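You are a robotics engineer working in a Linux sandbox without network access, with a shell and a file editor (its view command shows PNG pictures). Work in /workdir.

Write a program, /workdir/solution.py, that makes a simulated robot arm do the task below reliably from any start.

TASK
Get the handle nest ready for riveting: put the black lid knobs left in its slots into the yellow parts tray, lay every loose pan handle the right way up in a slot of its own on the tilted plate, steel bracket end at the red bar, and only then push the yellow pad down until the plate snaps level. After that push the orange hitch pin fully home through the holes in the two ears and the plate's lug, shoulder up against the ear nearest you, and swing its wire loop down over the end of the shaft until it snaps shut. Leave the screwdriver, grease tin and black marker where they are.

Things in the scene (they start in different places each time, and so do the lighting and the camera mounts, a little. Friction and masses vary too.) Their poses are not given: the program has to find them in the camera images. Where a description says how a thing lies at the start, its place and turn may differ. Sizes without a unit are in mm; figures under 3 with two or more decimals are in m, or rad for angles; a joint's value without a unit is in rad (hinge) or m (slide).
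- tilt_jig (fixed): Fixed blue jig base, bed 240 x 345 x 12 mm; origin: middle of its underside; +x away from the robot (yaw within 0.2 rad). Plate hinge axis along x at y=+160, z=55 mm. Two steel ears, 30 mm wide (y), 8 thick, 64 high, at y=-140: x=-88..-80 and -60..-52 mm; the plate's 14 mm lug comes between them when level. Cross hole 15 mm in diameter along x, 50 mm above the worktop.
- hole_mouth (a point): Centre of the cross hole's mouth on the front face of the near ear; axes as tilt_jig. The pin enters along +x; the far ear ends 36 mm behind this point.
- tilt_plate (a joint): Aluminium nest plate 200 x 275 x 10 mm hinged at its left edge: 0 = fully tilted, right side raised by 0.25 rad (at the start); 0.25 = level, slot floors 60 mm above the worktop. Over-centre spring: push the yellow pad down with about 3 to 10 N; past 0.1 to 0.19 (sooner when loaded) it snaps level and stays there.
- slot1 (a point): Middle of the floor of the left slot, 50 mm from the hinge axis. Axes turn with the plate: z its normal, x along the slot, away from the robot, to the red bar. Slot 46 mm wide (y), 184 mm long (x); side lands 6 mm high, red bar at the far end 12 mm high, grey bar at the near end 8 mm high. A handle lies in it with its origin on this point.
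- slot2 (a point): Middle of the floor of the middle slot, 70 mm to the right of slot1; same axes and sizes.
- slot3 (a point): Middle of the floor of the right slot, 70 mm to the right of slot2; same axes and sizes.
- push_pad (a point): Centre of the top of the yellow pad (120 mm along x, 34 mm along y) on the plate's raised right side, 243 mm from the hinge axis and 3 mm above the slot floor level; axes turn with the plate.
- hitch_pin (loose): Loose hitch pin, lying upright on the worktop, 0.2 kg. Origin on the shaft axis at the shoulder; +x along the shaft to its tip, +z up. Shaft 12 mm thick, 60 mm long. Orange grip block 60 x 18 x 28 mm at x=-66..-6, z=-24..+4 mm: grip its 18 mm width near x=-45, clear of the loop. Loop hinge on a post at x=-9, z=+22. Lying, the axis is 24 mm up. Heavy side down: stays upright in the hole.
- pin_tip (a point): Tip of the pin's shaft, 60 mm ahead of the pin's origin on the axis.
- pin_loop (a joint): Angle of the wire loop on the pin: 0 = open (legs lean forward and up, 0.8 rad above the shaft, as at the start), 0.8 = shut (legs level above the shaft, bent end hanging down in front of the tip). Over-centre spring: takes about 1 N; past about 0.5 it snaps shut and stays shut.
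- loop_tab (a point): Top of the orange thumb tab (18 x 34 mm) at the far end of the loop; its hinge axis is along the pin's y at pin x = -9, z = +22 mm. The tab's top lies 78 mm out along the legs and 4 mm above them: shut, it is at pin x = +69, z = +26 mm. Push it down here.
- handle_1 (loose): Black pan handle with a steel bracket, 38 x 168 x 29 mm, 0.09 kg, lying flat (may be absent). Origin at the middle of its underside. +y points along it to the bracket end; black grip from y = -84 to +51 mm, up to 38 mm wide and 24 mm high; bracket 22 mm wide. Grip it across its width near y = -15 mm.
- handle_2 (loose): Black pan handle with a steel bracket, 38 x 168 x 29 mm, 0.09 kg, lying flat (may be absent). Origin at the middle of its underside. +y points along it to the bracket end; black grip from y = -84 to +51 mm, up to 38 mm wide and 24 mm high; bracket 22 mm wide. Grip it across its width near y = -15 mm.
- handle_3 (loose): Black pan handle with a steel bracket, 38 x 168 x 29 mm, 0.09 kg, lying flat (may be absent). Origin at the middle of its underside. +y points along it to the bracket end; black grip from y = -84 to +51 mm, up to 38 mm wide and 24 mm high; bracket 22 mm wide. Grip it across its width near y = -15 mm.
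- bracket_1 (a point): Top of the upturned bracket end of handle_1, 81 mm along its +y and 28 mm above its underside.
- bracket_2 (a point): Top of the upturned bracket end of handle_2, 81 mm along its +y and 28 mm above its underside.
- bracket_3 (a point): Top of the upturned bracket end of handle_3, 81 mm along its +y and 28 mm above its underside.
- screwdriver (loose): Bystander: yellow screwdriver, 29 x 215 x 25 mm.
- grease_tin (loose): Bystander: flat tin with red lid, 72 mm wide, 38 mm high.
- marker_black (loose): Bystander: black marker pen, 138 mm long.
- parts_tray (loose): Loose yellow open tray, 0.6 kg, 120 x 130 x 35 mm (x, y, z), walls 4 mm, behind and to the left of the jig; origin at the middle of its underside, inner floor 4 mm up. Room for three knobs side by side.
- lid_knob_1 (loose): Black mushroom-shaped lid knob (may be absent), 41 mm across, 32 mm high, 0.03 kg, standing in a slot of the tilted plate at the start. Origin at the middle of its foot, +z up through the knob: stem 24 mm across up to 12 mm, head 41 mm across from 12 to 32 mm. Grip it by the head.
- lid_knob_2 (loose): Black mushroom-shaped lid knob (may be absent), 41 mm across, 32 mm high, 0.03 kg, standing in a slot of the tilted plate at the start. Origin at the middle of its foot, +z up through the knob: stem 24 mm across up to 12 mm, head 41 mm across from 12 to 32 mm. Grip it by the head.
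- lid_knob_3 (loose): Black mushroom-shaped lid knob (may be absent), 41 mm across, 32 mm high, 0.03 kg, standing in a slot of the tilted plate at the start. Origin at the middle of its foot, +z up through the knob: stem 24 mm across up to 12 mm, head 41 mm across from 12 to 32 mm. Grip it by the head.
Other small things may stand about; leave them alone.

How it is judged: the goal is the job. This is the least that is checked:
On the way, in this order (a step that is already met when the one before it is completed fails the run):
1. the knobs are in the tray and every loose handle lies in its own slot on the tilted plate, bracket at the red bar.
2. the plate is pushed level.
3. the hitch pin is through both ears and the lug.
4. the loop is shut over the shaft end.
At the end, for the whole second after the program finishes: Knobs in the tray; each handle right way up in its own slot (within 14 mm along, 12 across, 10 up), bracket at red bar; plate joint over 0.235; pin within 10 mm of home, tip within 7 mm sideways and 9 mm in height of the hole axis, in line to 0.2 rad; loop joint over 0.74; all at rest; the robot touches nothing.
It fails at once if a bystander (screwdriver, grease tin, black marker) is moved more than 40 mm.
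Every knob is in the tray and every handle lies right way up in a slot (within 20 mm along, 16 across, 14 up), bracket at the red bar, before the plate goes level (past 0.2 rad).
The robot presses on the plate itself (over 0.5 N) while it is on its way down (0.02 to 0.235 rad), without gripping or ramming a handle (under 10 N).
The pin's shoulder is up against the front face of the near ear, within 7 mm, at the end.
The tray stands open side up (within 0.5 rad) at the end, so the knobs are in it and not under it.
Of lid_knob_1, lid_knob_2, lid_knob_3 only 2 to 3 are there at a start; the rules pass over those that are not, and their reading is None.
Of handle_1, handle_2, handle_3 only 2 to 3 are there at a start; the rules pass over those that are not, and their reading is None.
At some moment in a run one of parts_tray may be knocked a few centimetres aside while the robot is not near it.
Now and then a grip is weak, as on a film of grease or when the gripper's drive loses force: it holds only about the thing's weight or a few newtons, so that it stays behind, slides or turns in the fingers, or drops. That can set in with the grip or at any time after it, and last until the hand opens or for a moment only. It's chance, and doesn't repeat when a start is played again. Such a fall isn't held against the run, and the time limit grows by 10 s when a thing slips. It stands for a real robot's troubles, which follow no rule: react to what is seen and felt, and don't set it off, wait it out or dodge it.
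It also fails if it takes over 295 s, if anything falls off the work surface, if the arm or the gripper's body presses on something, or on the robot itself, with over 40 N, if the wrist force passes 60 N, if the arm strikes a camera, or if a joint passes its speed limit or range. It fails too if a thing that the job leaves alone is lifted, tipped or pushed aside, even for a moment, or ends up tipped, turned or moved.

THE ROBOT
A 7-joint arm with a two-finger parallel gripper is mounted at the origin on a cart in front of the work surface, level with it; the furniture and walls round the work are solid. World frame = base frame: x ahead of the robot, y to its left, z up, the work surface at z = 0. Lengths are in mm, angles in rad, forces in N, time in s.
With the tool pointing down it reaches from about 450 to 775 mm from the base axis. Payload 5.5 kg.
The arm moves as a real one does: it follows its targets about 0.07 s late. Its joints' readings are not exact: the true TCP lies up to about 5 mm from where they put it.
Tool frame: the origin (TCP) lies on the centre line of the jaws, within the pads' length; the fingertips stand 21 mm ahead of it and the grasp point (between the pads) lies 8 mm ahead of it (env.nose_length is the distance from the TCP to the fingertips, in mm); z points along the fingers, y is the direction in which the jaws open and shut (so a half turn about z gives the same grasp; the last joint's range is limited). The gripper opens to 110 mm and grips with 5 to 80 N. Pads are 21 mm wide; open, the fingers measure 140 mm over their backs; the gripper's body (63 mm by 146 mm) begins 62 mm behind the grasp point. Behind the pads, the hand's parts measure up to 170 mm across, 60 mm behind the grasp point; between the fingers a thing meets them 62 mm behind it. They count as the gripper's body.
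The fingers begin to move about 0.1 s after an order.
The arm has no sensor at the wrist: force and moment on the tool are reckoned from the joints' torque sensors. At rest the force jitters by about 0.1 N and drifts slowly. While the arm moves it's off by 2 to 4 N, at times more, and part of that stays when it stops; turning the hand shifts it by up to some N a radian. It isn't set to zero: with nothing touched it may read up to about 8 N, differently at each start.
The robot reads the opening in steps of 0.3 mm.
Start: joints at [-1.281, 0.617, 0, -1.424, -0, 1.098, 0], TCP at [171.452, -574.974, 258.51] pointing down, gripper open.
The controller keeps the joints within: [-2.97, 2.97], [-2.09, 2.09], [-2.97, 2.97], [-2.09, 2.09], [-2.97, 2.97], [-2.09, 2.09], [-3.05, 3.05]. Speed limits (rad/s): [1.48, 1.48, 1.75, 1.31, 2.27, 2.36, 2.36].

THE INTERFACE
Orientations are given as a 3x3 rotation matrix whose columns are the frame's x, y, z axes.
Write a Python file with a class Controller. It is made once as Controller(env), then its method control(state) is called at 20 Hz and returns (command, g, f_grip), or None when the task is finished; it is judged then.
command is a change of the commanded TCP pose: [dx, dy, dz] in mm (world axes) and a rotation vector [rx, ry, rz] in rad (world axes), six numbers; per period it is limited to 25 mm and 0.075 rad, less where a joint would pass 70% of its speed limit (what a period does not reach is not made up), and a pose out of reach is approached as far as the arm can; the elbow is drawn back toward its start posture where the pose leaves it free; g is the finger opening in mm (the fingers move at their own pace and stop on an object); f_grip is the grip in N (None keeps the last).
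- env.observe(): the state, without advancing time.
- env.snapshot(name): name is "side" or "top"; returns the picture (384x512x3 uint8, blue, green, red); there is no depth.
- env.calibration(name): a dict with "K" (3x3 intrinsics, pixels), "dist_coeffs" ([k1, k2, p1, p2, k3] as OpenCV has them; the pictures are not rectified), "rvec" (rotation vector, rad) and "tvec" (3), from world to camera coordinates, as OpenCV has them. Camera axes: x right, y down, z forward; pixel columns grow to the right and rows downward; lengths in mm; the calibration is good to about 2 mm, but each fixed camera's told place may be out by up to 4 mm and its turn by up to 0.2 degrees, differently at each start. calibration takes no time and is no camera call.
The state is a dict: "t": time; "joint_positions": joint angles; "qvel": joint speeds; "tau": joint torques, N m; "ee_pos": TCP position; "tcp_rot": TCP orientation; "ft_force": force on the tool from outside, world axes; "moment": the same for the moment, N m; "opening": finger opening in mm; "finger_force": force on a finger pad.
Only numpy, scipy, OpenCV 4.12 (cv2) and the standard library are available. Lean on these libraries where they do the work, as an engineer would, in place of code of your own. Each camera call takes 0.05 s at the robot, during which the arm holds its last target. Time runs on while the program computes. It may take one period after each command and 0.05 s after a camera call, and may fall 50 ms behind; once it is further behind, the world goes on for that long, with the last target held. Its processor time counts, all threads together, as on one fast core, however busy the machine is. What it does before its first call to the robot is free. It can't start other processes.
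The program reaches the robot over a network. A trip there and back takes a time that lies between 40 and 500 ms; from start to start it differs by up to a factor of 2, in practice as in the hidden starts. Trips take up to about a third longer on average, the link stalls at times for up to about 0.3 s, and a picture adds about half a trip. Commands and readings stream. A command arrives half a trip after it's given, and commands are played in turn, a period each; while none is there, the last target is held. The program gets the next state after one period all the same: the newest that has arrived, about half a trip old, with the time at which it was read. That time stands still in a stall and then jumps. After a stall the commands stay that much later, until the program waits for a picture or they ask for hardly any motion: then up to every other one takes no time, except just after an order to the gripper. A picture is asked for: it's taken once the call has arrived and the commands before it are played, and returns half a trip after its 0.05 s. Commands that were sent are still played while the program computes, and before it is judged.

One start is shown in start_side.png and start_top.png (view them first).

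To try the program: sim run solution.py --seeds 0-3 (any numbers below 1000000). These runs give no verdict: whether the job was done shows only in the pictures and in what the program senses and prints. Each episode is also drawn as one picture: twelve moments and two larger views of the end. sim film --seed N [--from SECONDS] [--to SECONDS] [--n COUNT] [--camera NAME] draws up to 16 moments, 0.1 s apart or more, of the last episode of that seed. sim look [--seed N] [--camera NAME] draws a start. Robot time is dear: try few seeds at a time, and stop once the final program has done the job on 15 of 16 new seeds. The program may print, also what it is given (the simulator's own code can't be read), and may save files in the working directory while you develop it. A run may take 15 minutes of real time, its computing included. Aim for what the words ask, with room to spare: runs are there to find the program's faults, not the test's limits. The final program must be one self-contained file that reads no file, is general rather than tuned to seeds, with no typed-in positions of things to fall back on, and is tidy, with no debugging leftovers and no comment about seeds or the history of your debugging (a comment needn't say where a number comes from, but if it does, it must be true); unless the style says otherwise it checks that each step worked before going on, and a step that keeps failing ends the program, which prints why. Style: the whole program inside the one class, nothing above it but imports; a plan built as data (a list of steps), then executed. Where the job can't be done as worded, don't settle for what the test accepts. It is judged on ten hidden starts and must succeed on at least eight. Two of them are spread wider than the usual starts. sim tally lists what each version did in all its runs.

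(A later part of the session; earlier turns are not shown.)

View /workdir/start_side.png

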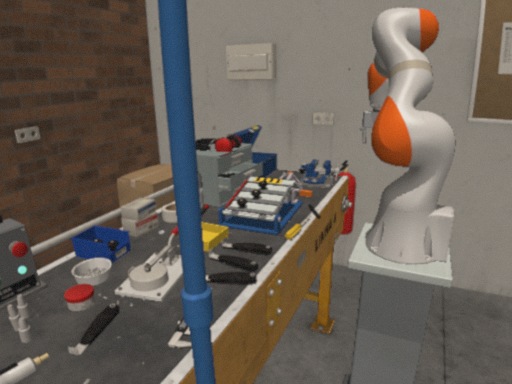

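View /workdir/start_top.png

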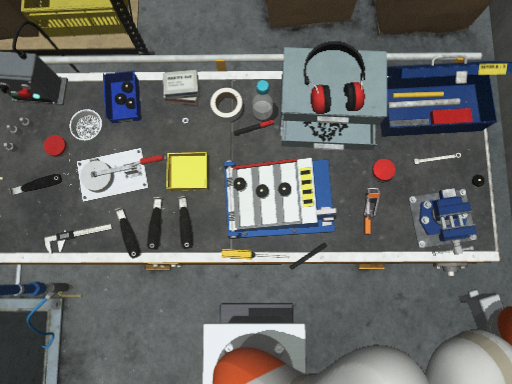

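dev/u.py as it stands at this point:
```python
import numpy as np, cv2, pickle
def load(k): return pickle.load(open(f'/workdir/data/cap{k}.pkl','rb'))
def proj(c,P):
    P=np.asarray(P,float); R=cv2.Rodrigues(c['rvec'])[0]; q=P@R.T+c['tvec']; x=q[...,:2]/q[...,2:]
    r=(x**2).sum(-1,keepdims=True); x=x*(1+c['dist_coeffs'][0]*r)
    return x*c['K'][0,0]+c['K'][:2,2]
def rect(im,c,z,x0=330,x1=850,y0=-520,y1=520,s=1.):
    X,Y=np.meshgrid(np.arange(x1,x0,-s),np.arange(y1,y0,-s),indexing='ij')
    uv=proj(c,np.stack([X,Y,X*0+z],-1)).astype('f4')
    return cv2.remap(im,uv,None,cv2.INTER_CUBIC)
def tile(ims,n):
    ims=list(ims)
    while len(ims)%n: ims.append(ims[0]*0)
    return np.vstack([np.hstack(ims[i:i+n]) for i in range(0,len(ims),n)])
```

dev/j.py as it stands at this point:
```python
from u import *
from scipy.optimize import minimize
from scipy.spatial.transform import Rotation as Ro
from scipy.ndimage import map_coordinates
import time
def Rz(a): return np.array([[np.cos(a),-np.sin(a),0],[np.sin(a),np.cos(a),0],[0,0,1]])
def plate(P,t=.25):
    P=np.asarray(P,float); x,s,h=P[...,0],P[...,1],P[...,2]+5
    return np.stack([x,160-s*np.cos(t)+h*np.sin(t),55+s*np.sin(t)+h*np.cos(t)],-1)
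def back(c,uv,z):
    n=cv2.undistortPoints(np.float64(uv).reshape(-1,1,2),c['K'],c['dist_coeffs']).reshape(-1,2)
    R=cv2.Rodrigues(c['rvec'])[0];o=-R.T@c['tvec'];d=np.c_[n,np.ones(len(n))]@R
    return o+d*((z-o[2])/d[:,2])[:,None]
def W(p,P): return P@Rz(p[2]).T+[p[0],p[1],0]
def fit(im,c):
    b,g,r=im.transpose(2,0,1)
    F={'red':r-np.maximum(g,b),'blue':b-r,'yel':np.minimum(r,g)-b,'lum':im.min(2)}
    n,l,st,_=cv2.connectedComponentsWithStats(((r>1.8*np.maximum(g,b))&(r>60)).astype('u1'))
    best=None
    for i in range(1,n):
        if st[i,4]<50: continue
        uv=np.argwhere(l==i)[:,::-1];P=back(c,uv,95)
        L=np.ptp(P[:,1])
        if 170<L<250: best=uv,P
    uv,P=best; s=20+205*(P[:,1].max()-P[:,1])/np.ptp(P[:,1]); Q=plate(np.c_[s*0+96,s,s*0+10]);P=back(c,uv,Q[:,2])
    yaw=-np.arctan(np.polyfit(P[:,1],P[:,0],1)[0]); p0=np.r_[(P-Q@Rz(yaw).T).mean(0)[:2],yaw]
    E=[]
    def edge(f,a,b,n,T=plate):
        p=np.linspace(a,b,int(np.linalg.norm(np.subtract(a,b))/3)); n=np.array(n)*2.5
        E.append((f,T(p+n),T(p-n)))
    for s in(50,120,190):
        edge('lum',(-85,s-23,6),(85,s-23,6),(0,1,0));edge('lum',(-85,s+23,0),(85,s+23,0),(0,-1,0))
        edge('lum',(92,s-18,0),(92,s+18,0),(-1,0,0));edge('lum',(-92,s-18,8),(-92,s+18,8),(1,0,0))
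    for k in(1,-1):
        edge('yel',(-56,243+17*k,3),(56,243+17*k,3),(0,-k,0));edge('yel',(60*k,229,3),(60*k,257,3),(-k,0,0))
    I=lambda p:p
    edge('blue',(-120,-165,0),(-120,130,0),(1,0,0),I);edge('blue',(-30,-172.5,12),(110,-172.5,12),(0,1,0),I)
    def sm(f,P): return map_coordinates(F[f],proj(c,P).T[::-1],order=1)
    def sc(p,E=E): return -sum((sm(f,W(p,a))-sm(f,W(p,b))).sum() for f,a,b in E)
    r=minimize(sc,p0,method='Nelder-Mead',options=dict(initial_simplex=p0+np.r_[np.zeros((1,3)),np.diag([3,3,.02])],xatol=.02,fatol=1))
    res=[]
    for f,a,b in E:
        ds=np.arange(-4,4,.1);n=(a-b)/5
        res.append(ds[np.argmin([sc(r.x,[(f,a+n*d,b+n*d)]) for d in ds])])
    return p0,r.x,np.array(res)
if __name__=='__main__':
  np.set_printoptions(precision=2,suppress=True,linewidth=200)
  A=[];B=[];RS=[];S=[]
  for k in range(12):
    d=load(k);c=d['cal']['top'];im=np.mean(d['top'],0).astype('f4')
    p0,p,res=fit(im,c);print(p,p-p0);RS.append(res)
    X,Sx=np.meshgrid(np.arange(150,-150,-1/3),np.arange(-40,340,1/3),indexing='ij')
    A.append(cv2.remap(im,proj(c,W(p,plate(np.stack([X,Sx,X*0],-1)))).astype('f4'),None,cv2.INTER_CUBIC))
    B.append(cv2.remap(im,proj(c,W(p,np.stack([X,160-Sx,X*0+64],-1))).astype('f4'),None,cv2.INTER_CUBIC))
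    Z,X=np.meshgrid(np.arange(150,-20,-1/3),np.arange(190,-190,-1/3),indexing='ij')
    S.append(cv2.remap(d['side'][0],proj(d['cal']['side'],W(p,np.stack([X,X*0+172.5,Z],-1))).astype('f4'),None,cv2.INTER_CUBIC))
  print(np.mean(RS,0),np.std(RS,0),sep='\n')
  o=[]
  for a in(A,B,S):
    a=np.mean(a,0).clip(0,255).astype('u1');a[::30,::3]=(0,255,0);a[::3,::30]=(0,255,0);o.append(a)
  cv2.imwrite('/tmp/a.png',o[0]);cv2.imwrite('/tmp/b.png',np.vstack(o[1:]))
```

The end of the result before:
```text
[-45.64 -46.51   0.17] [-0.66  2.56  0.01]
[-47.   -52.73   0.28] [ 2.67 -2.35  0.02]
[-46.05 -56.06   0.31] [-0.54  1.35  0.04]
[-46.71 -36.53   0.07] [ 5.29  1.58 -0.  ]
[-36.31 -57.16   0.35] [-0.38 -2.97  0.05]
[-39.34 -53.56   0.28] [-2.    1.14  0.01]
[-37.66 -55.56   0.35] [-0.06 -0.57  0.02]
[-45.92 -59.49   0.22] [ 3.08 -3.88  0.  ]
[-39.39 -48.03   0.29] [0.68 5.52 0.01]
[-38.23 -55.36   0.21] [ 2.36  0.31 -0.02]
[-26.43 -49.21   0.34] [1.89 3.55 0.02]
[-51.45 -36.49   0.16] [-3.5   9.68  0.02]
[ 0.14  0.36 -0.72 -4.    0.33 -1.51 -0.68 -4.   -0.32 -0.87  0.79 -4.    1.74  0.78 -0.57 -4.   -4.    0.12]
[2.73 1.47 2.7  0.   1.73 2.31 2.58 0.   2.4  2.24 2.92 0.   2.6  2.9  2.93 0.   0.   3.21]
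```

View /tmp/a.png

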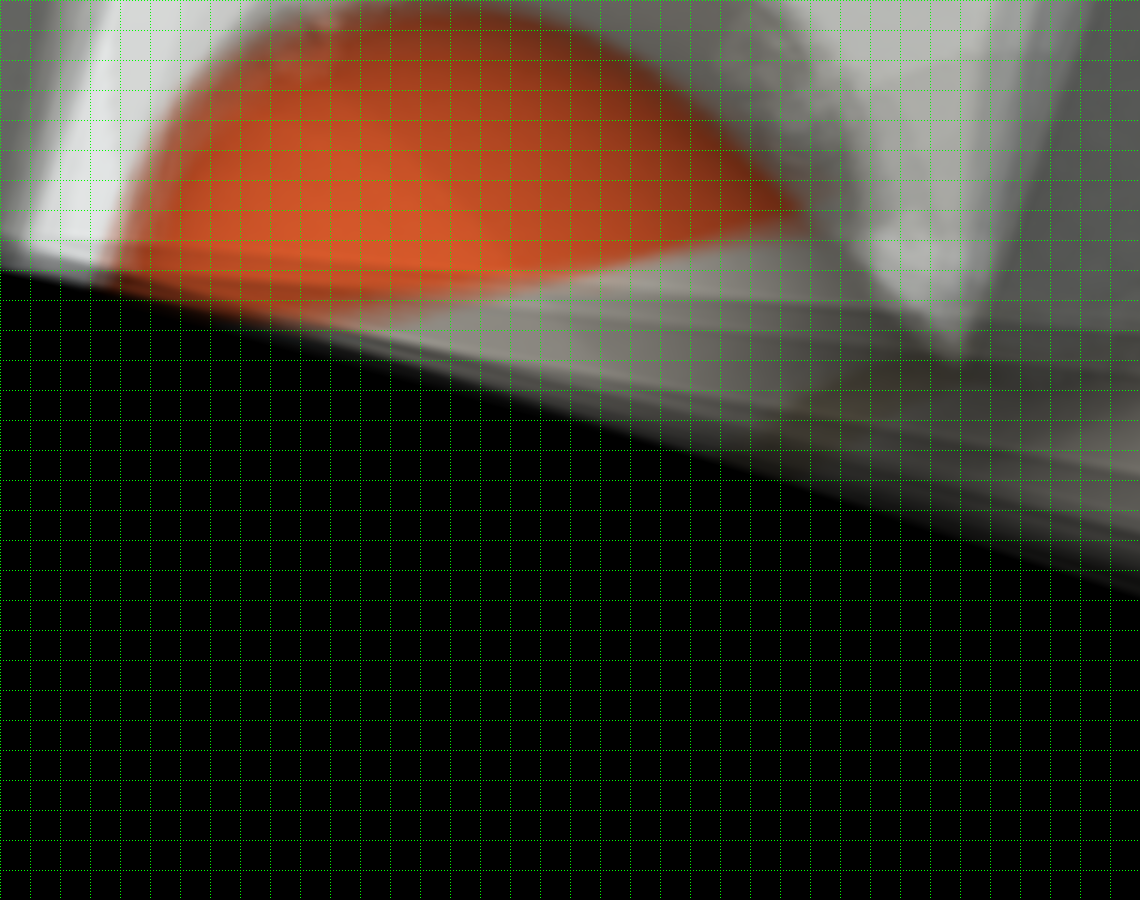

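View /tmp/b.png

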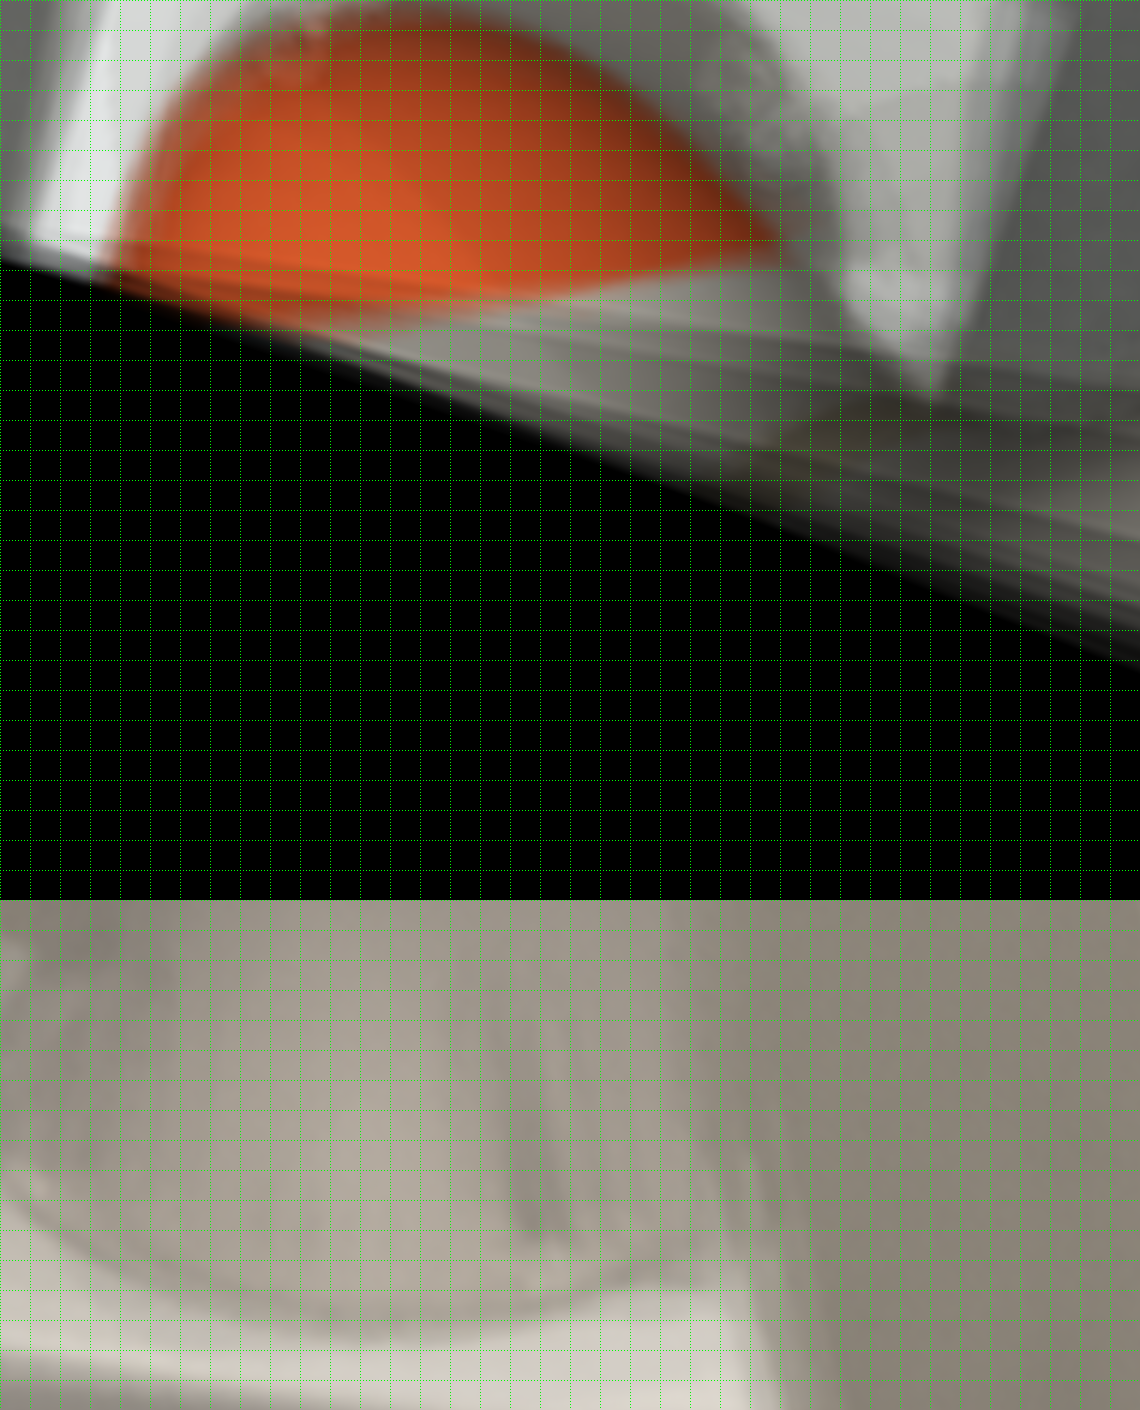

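```bash
cd /workdir/dev; sed -i 's/if 170<L<250:/if 170<L<250 and 450<P[:,0].mean()<800:/' j.py; python3 j.py
```

View /tmp/a.png

View /tmp/b.png

```text
[573.24 -90.6   -0.12] [ 0.53 -3.25  0.  ]
[548.01 -81.34   0.11] [ 1.61 -3.89  0.  ]
[557.86 -99.98   0.03] [ 1.06 -4.42  0.  ]
[ 559.88 -126.15   -0.1 ] [ 0.04 -3.78  0.  ]
[553.74 -88.42  -0.1 ] [-0.39 -4.1   0.  ]
[ 565.29 -137.26   -0.05] [ 1.1  -3.03  0.  ]
[565.88 -95.05  -0.03] [ 0.18 -5.45  0.01]
[ 557.65 -132.2    -0.06] [ 0.72 -2.98  0.  ]
[ 569.31 -123.54   -0.08] [ 0.67 -4.68  0.01]
[555.44 -95.7    0.07] [ 1.25 -5.18  0.  ]
[544.93 -88.16   0.07] [ 0.82 -4.87  0.  ]
[ 534.73 -174.24   -0.11] [ 0.45 -5.51  0.01]
[ 1.74  1.67  0.5  -0.05  1.37  1.5   0.76 -0.57  1.24  1.47  1.05 -0.72 -0.92  0.61 -0.12  2.6   0.67  3.9 ]
[0.35 0.38 0.35 0.6  0.32 0.4  0.42 0.43 0.35 0.64 0.52 0.39 1.85 3.89 0.4  1.87 0.15 0.  ]
```

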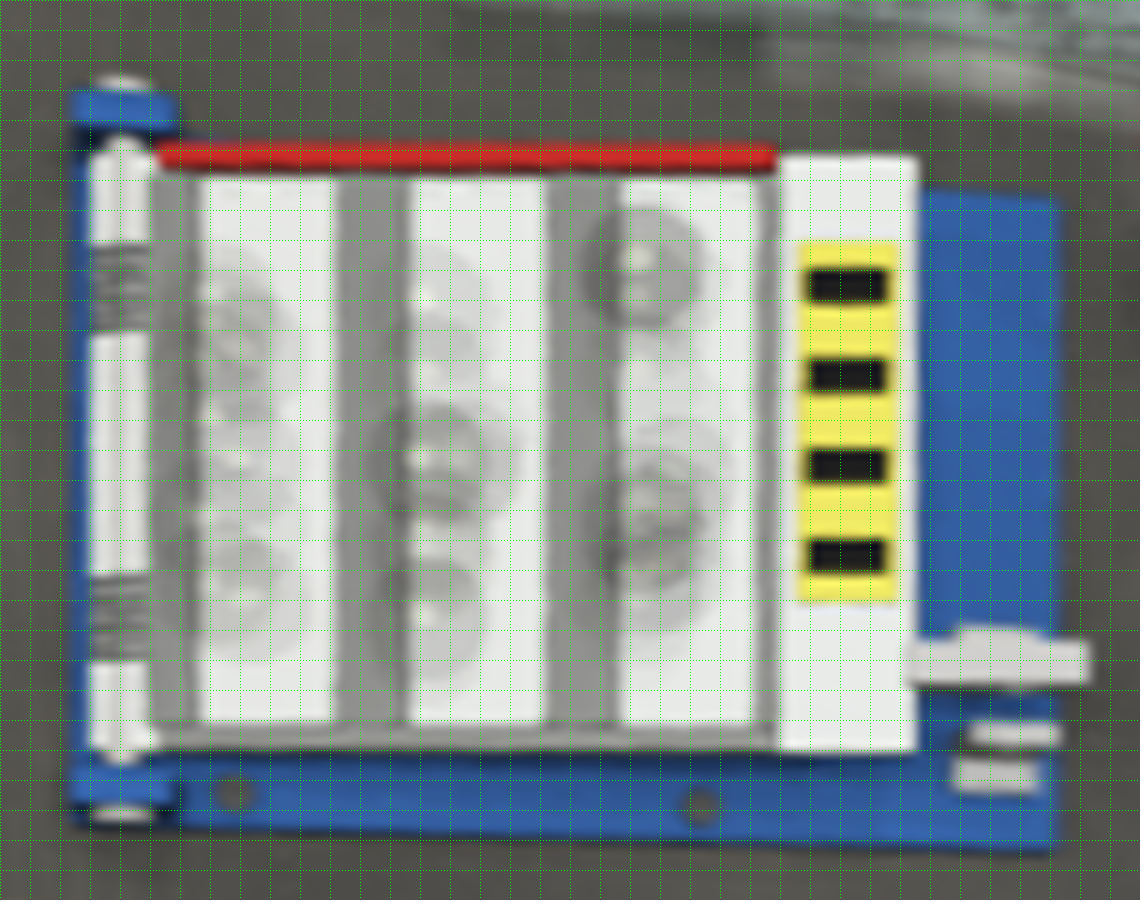

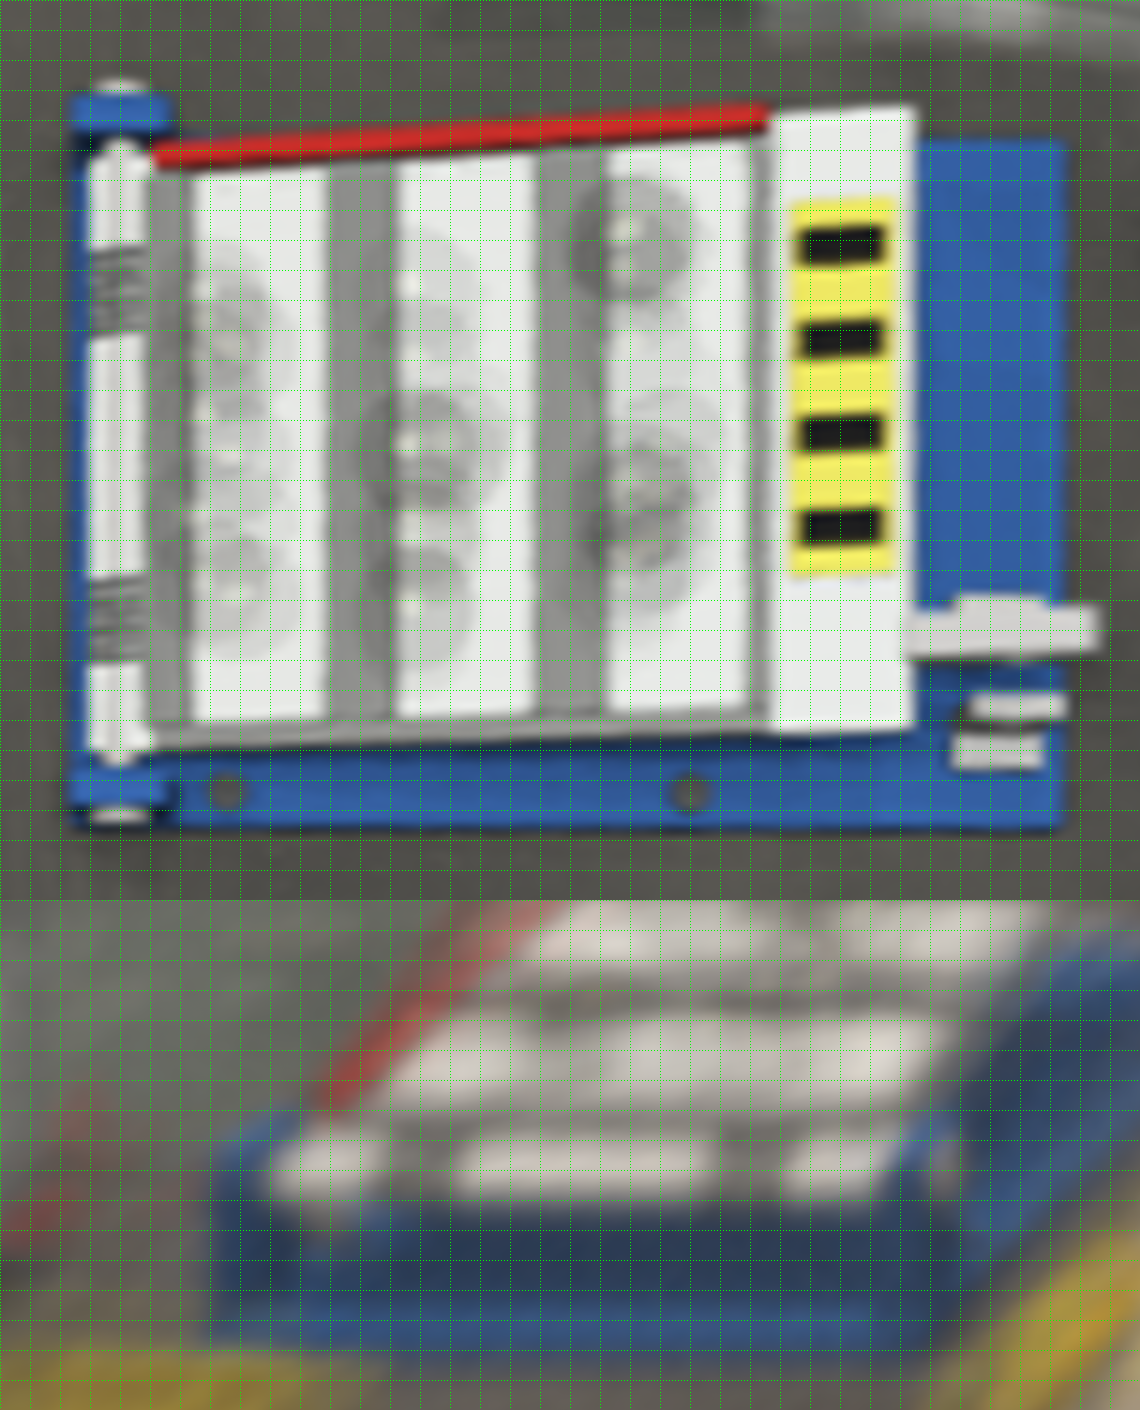

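```bash
cd /workdir/dev; (cat u.py; sed -e '1d' -e '/^if __name__/,$d' j.py; cat <<'E'
def rot(p): return Ro.from_rotvec([p[3],p[4],0]).as_matrix()@Rz(p[5])@np.diag([-1.,1,-1])
class Controller:
    def __init__(s,env): s.env=env;s.g=None;s.log=[];s.open=110;s.tag='';s.ims=[]
    def control(s,st):
        s.st=st
        if s.g is None: s.p=np.r_[st['ee_pos'],0,0,-1.281];s.R=st['tcp_rot'];s.g=s.run()
        s.log.append((s.tag,s.p.copy(),st))
        try: p=next(s.g)
        except StopIteration:
            pickle.dump((s.log,s.ims),open('/workdir/data/exp.pkl','wb'));return None
        R=rot(p);c=np.r_[p[:3]-s.p[:3],Ro.from_matrix(R@s.R.T).as_rotvec()];s.p=p.copy();s.R=R
        return c,s.open,40
    def mv(s,g,v=150):
        s.tag='mv';a=s.p.copy();n=int(max(np.linalg.norm((g-a)[:3])/v,np.linalg.norm((g-a)[3:])/.7,.4)*20)+1
        for i in range(1,n+1): yield a+(g-a)*(1-np.cos(np.pi*i/n))/2
    def wait(s,n):
        for i in range(n): yield s.p
    def touch(s,name,d,v=10):
        yield from s.wait(10);F=s.st['ft_force'];s.tag=name
        print('err',(s.st['ee_pos']-s.p[:3]).round(2),Ro.from_matrix(s.st['tcp_rot']@s.R.T).as_rotvec().round(4))
        a=s.p.copy()
        for i in range(int(32/v*20)):
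            if -(s.st['ft_force']-F)@d>6:break
            yield s.p+np.r_[d*v/20,0,0,0]
        yield from s.wait(6)
        print(name,(Rz(s.j[2]).T@(s.st['ee_pos']-[s.j[0],s.j[1],0])).round(2),(s.st['ft_force']-F).round(1),s.st['opening'],s.st['finger_force'])
        yield from s.mv(a)
    def run(s):
        c=s.env.calibration('top');_,j,_=fit(s.env.snapshot('top').astype('f4'),c);s.j=j;R=Rz(j[2])
        P=lambda x,y,z,a=0:np.r_[W(j,np.array([x,y,z])),0,0,j[2]+a]
        s.open=0
        yield from s.mv(P(-125,-70,220))
        yield from s.mv(P(-125,-70,128));yield from s.touch('near',R[:,0]);s.ims.append(s.env.snapshot('side'))
        yield from s.mv(P(-125,-70,200));yield from s.mv(P(-130,-70,200,-np.pi/2));yield from s.mv(P(-130,-70,128,-np.pi/2))
        yield from s.touch('near90',R[:,0],6);s.ims.append(s.env.snapshot('side'))
        yield from s.mv(P(-130,-70,200,-np.pi/2));yield from s.mv(P(125,80,200));yield from s.mv(P(125,80,95));yield from s.touch('far',-R[:,0])
        yield from s.mv(P(125,80,200));yield from s.mv(P(0,-128,200));yield from s.mv(P(0,-128,135));yield from s.touch('right',R[:,1])
        yield from s.mv(P(0,-128,200));yield from s.mv(P(0,110,200));yield from s.mv(P(0,110,115));yield from s.touch('z',-R[:,2])
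        yield from s.mv(P(0,110,250));s.open=50;yield from s.mv(np.array([380,400,250,0,0,-.9]));yield from s.wait(8);s.ims.append(s.env.snapshot('side'));s.ims.append(s.env.snapshot('top'))
E
) > exp.py; cd ..; sim run dev/exp.py --seeds 0; cd dev; python3 -c "
from u import *
np.set_printoptions(precision=2,suppress=True,linewidth=200)
log,ims=pickle.load(open('../data/exp.pkl','rb'))
for tag,p,st in log:
    if tag in('near','right','z','near90'): print(tag,round(st['t'],2),st['ee_pos'],st['ee_pos']-p[:3],st['ft_force'])
cv2.imwrite('/tmp/a.png',cv2.resize(tile(ims,2),None,fx=1.8,fy=1.8,interpolation=cv2.INTER_CUBIC))
"; python3 -c "import matplotlib"
```

View /tmp/a.png

```text
seed 0: ran (38.63 s, 0.09 s of it while the program computed)
  peaks (forces smoothed over 0.04 s; joint_speed as a share of its limit): {'wrist_N': 51.98, 'joint_speed': 0.48}
  printed:
    err [-0.    0.01 -0.  ] [-0.  0.  0.]
    near [-116.41  -70.15  127.42] [-28.2  -0.2   5.1] 0.562 14.166747025446966
    err [-0.03 -0.05 -0.02] [-0.      0.0001 -0.0001]
    near90 [-120.58  -70.07  127.71] [-17.6  -0.9   5.7] 0.562 8.769988724961877
    err [-0.01  0.01 -0.01] [0. 0. 0.]
    far [105.55  79.97  95.21] [ 44.6  -2.5 -27.6] 0.562 21.693530585672534
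    err [-0.06  0.03 -0.08] [0.0001 0.0002 0.    ]
    right [-5.0000e-02 -1.1511e+02  1.3512e+02] [ -3.3 -34.5  -3.5] 0.562 17.825386753320345
    err [-0.1   0.   -0.09] [-0.      0.0003 -0.    ]
    z [9.000e-02 1.096e+02 9.462e+01] [-7.9 -6.5 27.2] 0.562 11.624996131140506
seed 0 drawn, picture: /workdir/pics/film_13_0.png
1 run
near 4.88 [ 440.91 -145.49  128.  ] [-0.5   0.07 -0.  ] [-2.94  0.29 -2.6 ]
near 4.93 [ 440.9  -145.5   127.99] [-1.    0.12 -0.01] [-2.82  0.35 -2.65]
near 4.98 [ 440.91 -145.5   128.  ] [-1.49  0.18 -0.  ] [-2.85  0.32 -2.78]
near 5.03 [ 440.91 -145.5   128.  ] [-1.99  0.24 -0.  ] [-3.15  0.32 -2.64]
near 5.08 [ 441.05 -145.51  127.99] [-2.34  0.28 -0.01] [-3.06 -0.02 -2.63]
near 5.12 [ 441.4  -145.56  128.  ] [-2.48  0.29 -0.  ] [-3.2   0.11 -2.65]
near 5.18 [ 442.06 -145.63  128.  ] [-2.32  0.27  0.  ] [-3.46 -0.14 -2.59]
near 5.23 [ 442.56 -145.69  128.  ] [-2.32  0.28  0.  ] [-3.27 -0.18 -2.23]
near 5.28 [ 442.97 -145.73  128.  ] [-2.4  0.3 -0. ] [-3.42 -0.24 -2.47]
near 5.31 [ 443.31 -145.77  128.  ] [-2.57  0.31 -0.  ] [-2.97 -0.06 -3.01]
near 5.36 [ 443.8  -145.83  128.  ] [-2.57  0.31 -0.  ] [-3.31  0.23 -2.58]
near 5.42 [ 444.46 -145.92  128.  ] [-2.41  0.28 -0.  ] [-3.25 -0.09 -2.8 ]
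near 5.47 [ 444.87 -145.97  128.  ] [-2.49  0.29 -0.  ] [-3.28  0.11 -2.74]
near 5.53 [ 445.45 -146.04  128.  ] [-2.41  0.28 -0.  ] [-3.06 -0.4  -2.93]
near 5.58 [ 446.03 -146.1   128.  ] [-2.32  0.28 -0.  ] [-3.16 -0.1  -3.17]
near 5.62 [ 446.45 -146.14  128.  ] [-2.4   0.29  0.  ] [-3.3   0.25 -3.22]
near 5.68 [ 447.03 -146.21  128.  ] [-2.32  0.28 -0.  ] [-3.11 -0.29 -3.13]
near 5.73 [ 447.52 -146.28  128.  ] [-2.32  0.27 -0.  ] [-2.74 -0.4  -2.79]
near 5.77 [ 447.86 -146.32  128.  ] [-2.49  0.29 -0.  ] [-3.02  0.02 -3.24]
near 5.82 [ 448.35 -146.38  128.  ] [-2.49  0.29 -0.  ] [-2.99  0.42 -3.39]
near 5.88 [ 448.82 -146.42  127.98] [-2.52  0.3  -0.02] [-8.21  0.44 -0.09]
near 5.92 [ 448.93 -146.45  127.93] [-2.9   0.34 -0.07] [-12.85   0.63   2.24]
near 5.98 [ 449.07 -146.5   127.83] [-2.77  0.28 -0.17] [-18.12   0.52   2.6 ]
near 6.03 [ 449.18 -146.54  127.73] [-2.65  0.24 -0.27] [-22.18   0.56   2.54]
near 6.08 [ 449.29 -146.58  127.62] [-2.54  0.2  -0.38] [-26.62   0.56   2.44]
near 6.12 [ 449.38 -146.62  127.54] [-2.45  0.17 -0.46] [-30.07   0.21   2.53]
near 6.17 [ 449.41 -146.65  127.45] [-2.42  0.14 -0.55] [-31.12   0.25   2.73]
near 6.22 [ 449.42 -146.65  127.42] [-2.41  0.13 -0.58] [-31.17   0.09   2.44]
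near90 10.76 [ 435.93 -144.92  127.99] [-0.31  0.03 -0.01] [ 2.39  2.4  -3.2 ]
near90 10.82 [ 435.94 -144.92  128.  ] [-0.6   0.07 -0.  ] [ 2.41  2.59 -3.25]
near90 10.87 [ 435.95 -144.9   128.  ] [-0.89  0.11 -0.  ] [ 2.32  2.58 -3.13]
near90 10.91 [ 436.03 -144.91  128.  ] [-1.11  0.15 -0.  ] [ 2.69  2.58 -3.32]
near90 10.96 [ 436.27 -144.9   127.99] [-1.16  0.19 -0.01] [ 2.52  2.57 -3.69]
near90 10.99 [ 436.44 -144.94  128.  ] [-1.29  0.18 -0.  ] [ 2.54  2.66 -3.73]
near90 11.07 [ 436.84 -145.01  128.  ] [-1.19  0.15 -0.  ] [ 2.5   2.53 -3.85]
near90 11.11 [ 437.08 -145.04  128.  ] [-1.25  0.15 -0.  ] [ 2.13  2.22 -3.99]
near90 11.16 [ 437.38 -145.08  128.  ] [-1.25  0.15 -0.  ] [ 1.97  2.23 -4.05]
near90 11.22 [ 437.72 -145.12  128.  ] [-1.2   0.14 -0.  ] [ 1.83  2.25 -4.57]
near90 11.27 [ 438.02 -145.17  128.  ] [-1.2   0.13  0.  ] [ 1.67  2.06 -4.08]
near90 11.32 [ 438.3  -145.23  128.  ] [-1.21  0.1   0.  ] [ 1.62  1.81 -4.41]
near90 11.37 [ 438.56 -145.22  128.  ] [-1.25  0.15  0.  ] [ 1.28  2.01 -4.21]
near90 11.42 [ 438.79 -145.22  127.99] [-1.32  0.18 -0.01] [ 1.46  1.86 -4.34]
near90 11.47 [ 439.08 -145.25  128.  ] [-1.34  0.19 -0.  ] [ 1.4   2.01 -4.6 ]
near90 11.52 [ 439.37 -145.3   128.  ] [-1.34  0.17 -0.  ] [ 1.62  2.07 -4.45]
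near90 11.55 [ 439.56 -145.33  128.  ] [-1.44  0.18 -0.  ] [ 1.84  2.39 -4.33]
near90 11.62 [ 439.96 -145.39  128.  ] [-1.35  0.16 -0.  ] [ 1.54  2.25 -4.3 ]
near90 11.65 [ 440.16 -145.41  128.  ] [-1.45  0.17 -0.  ] [ 1.65  2.32 -4.01]
near90 11.68 [ 440.35 -145.45  128.  ] [-1.55  0.16  0.  ] [ 1.84  2.2  -3.9 ]
near90 11.74 [ 440.71 -145.46  128.  ] [-1.49  0.19 -0.  ] [ 2.02  1.88 -4.17]
near90 11.82 [ 441.15 -145.52  128.  ] [-1.34  0.17 -0.  ] [ 2.28  2.03 -4.38]
near90 11.87 [ 441.45 -145.55  128.  ] [-1.34  0.17 -0.  ] [ 2.01  1.93 -4.38]
near90 11.92 [ 441.75 -145.59  128.  ] [-1.35  0.17 -0.  ] [ 2.78  2.03 -4.26]
near90 11.95 [ 441.94 -145.62  128.  ] [-1.45  0.17 -0.  ] [ 2.9   1.99 -4.43]
near90 12.0 [ 442.24 -145.65  128.  ] [-1.44  0.17  0.  ] [ 2.71  1.91 -4.4 ]
near90 12.07 [ 442.64 -145.7   128.  ] [-1.35  0.16 -0.  ] [ 2.91  1.57 -4.56]
near90 12.11 [ 442.89 -145.73  128.  ] [-1.4   0.16 -0.  ] [ 2.79  1.84 -4.16]
near90 12.16 [ 443.18 -145.76  128.  ] [-1.4   0.17 -0.  ] [ 2.73  2.03 -4.37]
near90 12.21 [ 443.48 -145.79  128.  ] [-1.4   0.17 -0.  ] [ 2.52  1.87 -4.42]
near90 12.27 [ 443.83 -145.84  128.  ] [-1.34  0.16 -0.  ] [ 2.16  1.87 -4.45]
near90 12.31 [ 444.08 -145.86  128.  ] [-1.4   0.17 -0.  ] [ 2.2   2.27 -4.18]
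near90 12.34 [ 444.28 -145.89  128.  ] [-1.5   0.18 -0.  ] [ 2.27  2.28 -4.09]
near90 12.39 [ 444.58 -145.93  128.  ] [-1.5   0.18 -0.  ] [ 2.09  2.21 -3.9 ]
near90 12.45 [ 444.92 -145.96  128.  ] [-1.45  0.18 -0.  ] [ 0.18  2.14 -3.39]
near90 12.51 [ 445.01 -145.98  127.97] [-1.65  0.2  -0.03] [-3.88  2.49  1.16]
near90 12.56 [ 445.09 -146.    127.94] [-1.58  0.18 -0.06] [-7.04  2.11  1.74]
near90 12.61 [ 445.15 -146.02  127.89] [-1.52  0.16 -0.11] [-9.6  1.7  2. ]
near90 12.67 [ 445.23 -146.05  127.82] [-1.44  0.13 -0.18] [-13.01   1.23   2.16]
near90 12.72 [ 445.28 -146.08  127.76] [-1.39  0.1  -0.24] [-15.02   1.22   2.1 ]
near90 12.76 [ 445.29 -146.09  127.72] [-1.38  0.09 -0.28] [-15.19   1.23   2.49]
near90 12.81 [ 445.29 -146.09  127.71] [-1.38  0.09 -0.29] [-14.91   1.68   2.35]
right 23.88 [ 558.26 -217.71  134.98] [-0.07 -0.49 -0.02] [-3.33 -0.57 -3.17]
right 23.9 [ 558.25 -217.71  134.98] [-0.13 -0.99 -0.02] [-3.32 -0.52 -3.03]
right 23.96 [ 558.26 -217.72  134.99] [-0.18 -1.48 -0.01] [-3.13 -0.42 -3.16]
right 24.03 [ 558.27 -217.67  135.  ] [-0.23 -1.93 -0.  ] [-3.29 -1.12 -3.24]
right 24.06 [ 558.28 -217.56  135.  ] [-0.28 -2.32  0.  ] [-3.34 -0.93 -3.61]
right 24.06 [ 558.28 -217.56  135.  ] [-0.34 -2.82  0.  ] [-3.34 -0.93 -3.61]
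right 24.06 [ 558.28 -217.56  135.  ] [-0.4  -3.31  0.  ] [-3.34 -0.93 -3.61]
right 24.06 [ 558.28 -217.56  135.  ] [-0.46 -3.81  0.  ] [-3.34 -0.93 -3.61]
right 24.06 [ 558.28 -217.56  135.  ] [-0.51 -4.31  0.  ] [-3.34 -0.93 -3.61]
right 24.3 [ 558.5  -215.73  135.  ] [-0.35 -2.98 -0.  ] [-2.37 -0.84 -3.21]
right 24.39 [ 558.5  -215.72  135.  ] [-0.41 -3.46 -0.  ] [-2.39 -1.   -3.17]
right 24.43 [ 558.5  -215.65  135.  ] [-0.46 -3.89 -0.  ] [-2.47 -1.33 -2.92]
right 24.48 [ 558.55 -215.23  135.  ] [-0.48 -3.97 -0.  ] [-2.85 -0.78 -3.54]
right 24.5 [ 558.56 -215.08  134.99] [-0.52 -4.31 -0.01] [-3.05 -0.77 -3.38]
right 24.57 [ 558.65 -214.42  135.  ] [-0.5  -4.14 -0.  ] [-2.77  0.16 -3.09]
right 24.63 [ 558.73 -213.75  135.  ] [-0.47 -3.97 -0.  ] [-2.96  0.26 -3.21]
right 24.68 [ 558.79 -213.25  135.  ] [-0.47 -3.97 -0.  ] [-3.31  0.47 -2.79]
right 24.74 [ 558.85 -212.67  135.  ] [-0.47 -3.88 -0.  ] [-3.85  0.15 -2.95]
right 24.79 [ 558.91 -212.18  135.  ] [-0.46 -3.89 -0.  ] [-3.78  0.57 -2.99]
right 24.84 [ 558.97 -211.67  135.  ] [-0.46 -3.88 -0.  ] [-3.2   0.49 -3.02]
right 24.89 [ 559.03 -211.18  135.  ] [-0.46 -3.89 -0.  ] [-3.79  0.57 -3.42]
right 24.94 [ 559.09 -210.69  135.  ] [-0.47 -3.89 -0.  ] [-3.5   0.5  -3.36]
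right 24.99 [ 559.15 -210.18  135.  ] [-0.46 -3.88 -0.  ] [-3.32  0.09 -3.36]
right 25.02 [ 559.19 -209.85  135.  ] [-0.48 -4.05 -0.  ] [-3.08  0.02 -3.52]
right 25.07 [ 559.25 -209.36  135.  ] [-0.48 -4.05  0.  ] [-3.32  0.16 -3.6 ]
right 25.14 [ 559.32 -208.7   134.99] [-0.47 -3.89 -0.01] [-3.06  0.14 -3.64]
right 25.17 [ 559.35 -208.44  135.  ] [-0.49 -4.13 -0.  ] [-3.06  0.39 -3.81]
right 25.24 [ 559.44 -207.7   135.  ] [-0.46 -3.89 -0.  ] [-3.34  0.   -3.68]
right 25.29 [ 559.5  -207.21  135.  ] [-0.46 -3.89 -0.  ] [-3.17  0.2  -3.51]
right 25.32 [ 559.54 -206.87  135.  ] [-0.48 -4.05 -0.  ] [-3.5   0.76 -3.59]
right 25.37 [ 559.59 -206.46  135.  ] [-0.49 -4.14 -0.  ] [-3.17  0.37 -3.75]
right 25.42 [ 559.65 -205.97  135.  ] [-0.49 -4.14  0.  ] [-2.57 -0.17 -3.54]
right 25.49 [ 559.68 -205.64  135.02] [-0.52 -4.31  0.02] [-3.79 -8.51 -4.  ]
right 25.54 [ 559.69 -205.5   135.04] [-0.51 -4.16  0.04] [ -4.61 -13.27  -4.3 ]
right 25.58 [ 559.7  -205.39  135.05] [-0.5  -4.05  0.05] [ -4.65 -17.14  -5.05]
right 25.63 [ 559.7  -205.26  135.07] [-0.49 -3.93  0.07] [ -5.39 -21.95  -5.24]
right 25.68 [ 559.71 -205.16  135.09] [-0.48 -3.82  0.09] [ -5.67 -25.74  -5.79]
right 25.74 [ 559.72 -204.99  135.1 ] [-0.48 -3.65  0.1 ] [ -6.23 -31.87  -6.16]
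right 25.77 [ 559.72 -204.91  135.12] [-0.47 -3.57  0.12] [ -6.74 -35.08  -6.41]
z 29.43 [586.04  18.65 114.93] [-0.06  0.01  0.43] [-2.43  0.57 -3.75]
z 29.47 [586.07  18.65 114.96] [-0.03  0.01  0.96] [-2.3   0.58 -3.48]
z 29.51 [586.09  18.65 114.98] [-0.02  0.    1.48] [-2.48  0.54 -3.78]
z 29.57 [586.1   18.66 114.98] [-0.    0.01  1.98] [-2.56  0.43 -3.59]
z 29.62 [586.12  18.65 114.77] [0.01 0.   2.27] [-2.14  0.51 -3.96]
z 29.69 [586.12  18.65 114.18] [0.01 0.   2.18] [-1.76  0.3  -4.11]
z 29.74 [586.11  18.65 113.67] [0.   0.   2.17] [-1.61  0.82 -3.97]
z 29.78 [586.1   18.65 113.26] [0.   0.   2.26] [-2.38  1.08 -3.75]
z 29.83 [586.1   18.65 112.75] [-0.    0.01  2.25] [-2.18  1.1  -3.88]
z 29.88 [586.1   18.65 112.25] [-0.01  0.01  2.25] [-2.4   1.25 -3.64]
z 29.9 [586.1   18.65 112.09] [0.   0.   2.59] [-2.58  1.4  -3.9 ]
z 29.97 [586.1   18.65 111.41] [-0.01  0.01  2.41] [-2.51  1.36 -3.3 ]
z 30.02 [586.1   18.65 110.83] [-0.    0.    2.33] [-2.22  1.15 -3.33]
z 30.09 [586.1   18.65 110.17] [-0.    0.01  2.17] [-2.14  0.58 -3.33]
z 30.12 [586.1   18.65 109.83] [-0.01  0.01  2.33] [-2.29  1.04 -3.22]
z 30.15 [586.1   18.65 109.58] [-0.01  0.01  2.58] [-2.17  0.86 -3.03]
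z 30.15 [586.1   18.65 109.58] [-0.01  0.01  3.08] [-2.17  0.86 -3.03]
z 30.15 [586.1   18.65 109.58] [-0.01  0.01  3.58] [-2.17  0.86 -3.03]
z 30.33 [586.1   18.65 107.78] [-0.    0.01  2.28] [-2.01  0.82 -3.35]
z 30.38 [586.08  18.65 107.56] [-0.03  0.01  2.56] [-1.61  1.05 -3.57]
z 30.43 [586.08  18.65 107.49] [-0.02  0.    2.99] [-1.69  1.05 -3.22]
z 30.49 [586.12  18.65 107.2 ] [0.02 0.01 3.2 ] [-1.47  1.18 -2.79]
z 30.52 [586.12  18.65 106.91] [0.01 0.01 3.41] [-1.66  0.65 -3.02]
z 30.59 [586.1   18.65 106.25] [-0.    0.01  3.25] [-1.62  1.04 -3.09]
z 30.64 [586.1   18.65 105.75] [-0.    0.01  3.25] [-1.83  0.91 -3.22]
z 30.68 [586.1   18.65 105.33] [-0.    0.    3.33] [-1.95  0.91 -2.84]
z 30.73 [586.1   18.65 104.83] [-0.01  0.01  3.33] [-1.97  1.03 -2.67]
z 30.79 [586.1   18.65 104.25] [-0.01  0.    3.25] [-1.89  1.1  -2.46]
z 30.82 [586.1   18.65 103.92] [-0.    0.01  3.42] [-1.85  0.89 -2.07]
z 30.89 [586.1   18.65 103.25] [-0.    0.    3.25] [-2.26  0.57 -1.88]
z 30.94 [586.1   18.65 102.75] [-0.01  0.01  3.25] [-2.56  0.48 -1.92]
z 30.98 [586.1   18.65 102.33] [-0.    0.    3.33] [-2.21  0.48 -2.16]
z 31.03 [586.1   18.65 101.84] [0.   0.   3.34] [-2.19  0.18 -2.38]
z 31.08 [586.1   18.65 101.33] [-0.01  0.    3.33] [-2.3   0.39 -2.37]
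z 31.13 [586.1   18.66 100.83] [-0.01  0.01  3.33] [-2.06  0.41 -2.2 ]
z 31.19 [586.1   18.66 100.25] [-0.01  0.01  3.25] [-1.83  0.48 -2.46]
z 31.23 [586.1   18.65  99.83] [-0.    0.01  3.33] [-1.61  0.58 -2.76]
z 31.28 [586.1   18.65  99.33] [-0.    0.01  3.33] [-1.31  0.48 -2.83]
z 31.32 [586.1   18.65  98.91] [-0.    0.01  3.41] [-1.56  0.42 -2.88]
z 31.37 [586.1   18.65  98.5 ] [-0.01  0.01  3.5 ] [-1.79  0.3  -2.77]
z 31.4 [586.09  18.65  98.16] [-0.01  0.    3.66] [-1.57  0.48 -2.79]
z 31.48 [586.1   18.65  97.41] [-0.01  0.01  3.41] [-1.73  0.42 -2.88]
z 31.52 [586.1   18.65  96.92] [-0.    0.01  3.42] [-1.96  0.58 -3.  ]
z 31.58 [586.13  18.63  96.41] [ 0.02 -0.02  3.41] [-5.14  0.02 10.33]
z 31.61 [586.15  18.61  96.3 ] [ 0.05 -0.03  3.3 ] [-7.45  0.18 17.74]
z 31.68 [586.18  18.55  95.88] [ 0.08 -0.09  2.88] [-9.97 -1.82 23.23]
z 31.74 [586.17  18.42  95.36] [ 0.06 -0.22  2.36] [-10.49  -3.55  23.79]
z 31.77 [586.16  18.35  95.04] [ 0.06 -0.3   2.04] [-10.53  -4.58  23.42]
z 31.82 [586.15  18.24  94.62] [ 0.04 -0.4   1.62] [-10.4   -5.88  23.2 ]
z 31.82 [586.15  18.24  94.62] [ 0.04 -0.4   1.62] [-10.4   -5.88  23.2 ]
Traceback (most recent call last):
  File "<string>", line 1, in <module>
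    import matplotlib
ModuleNotFoundError: No module named 'matplotlib'
```

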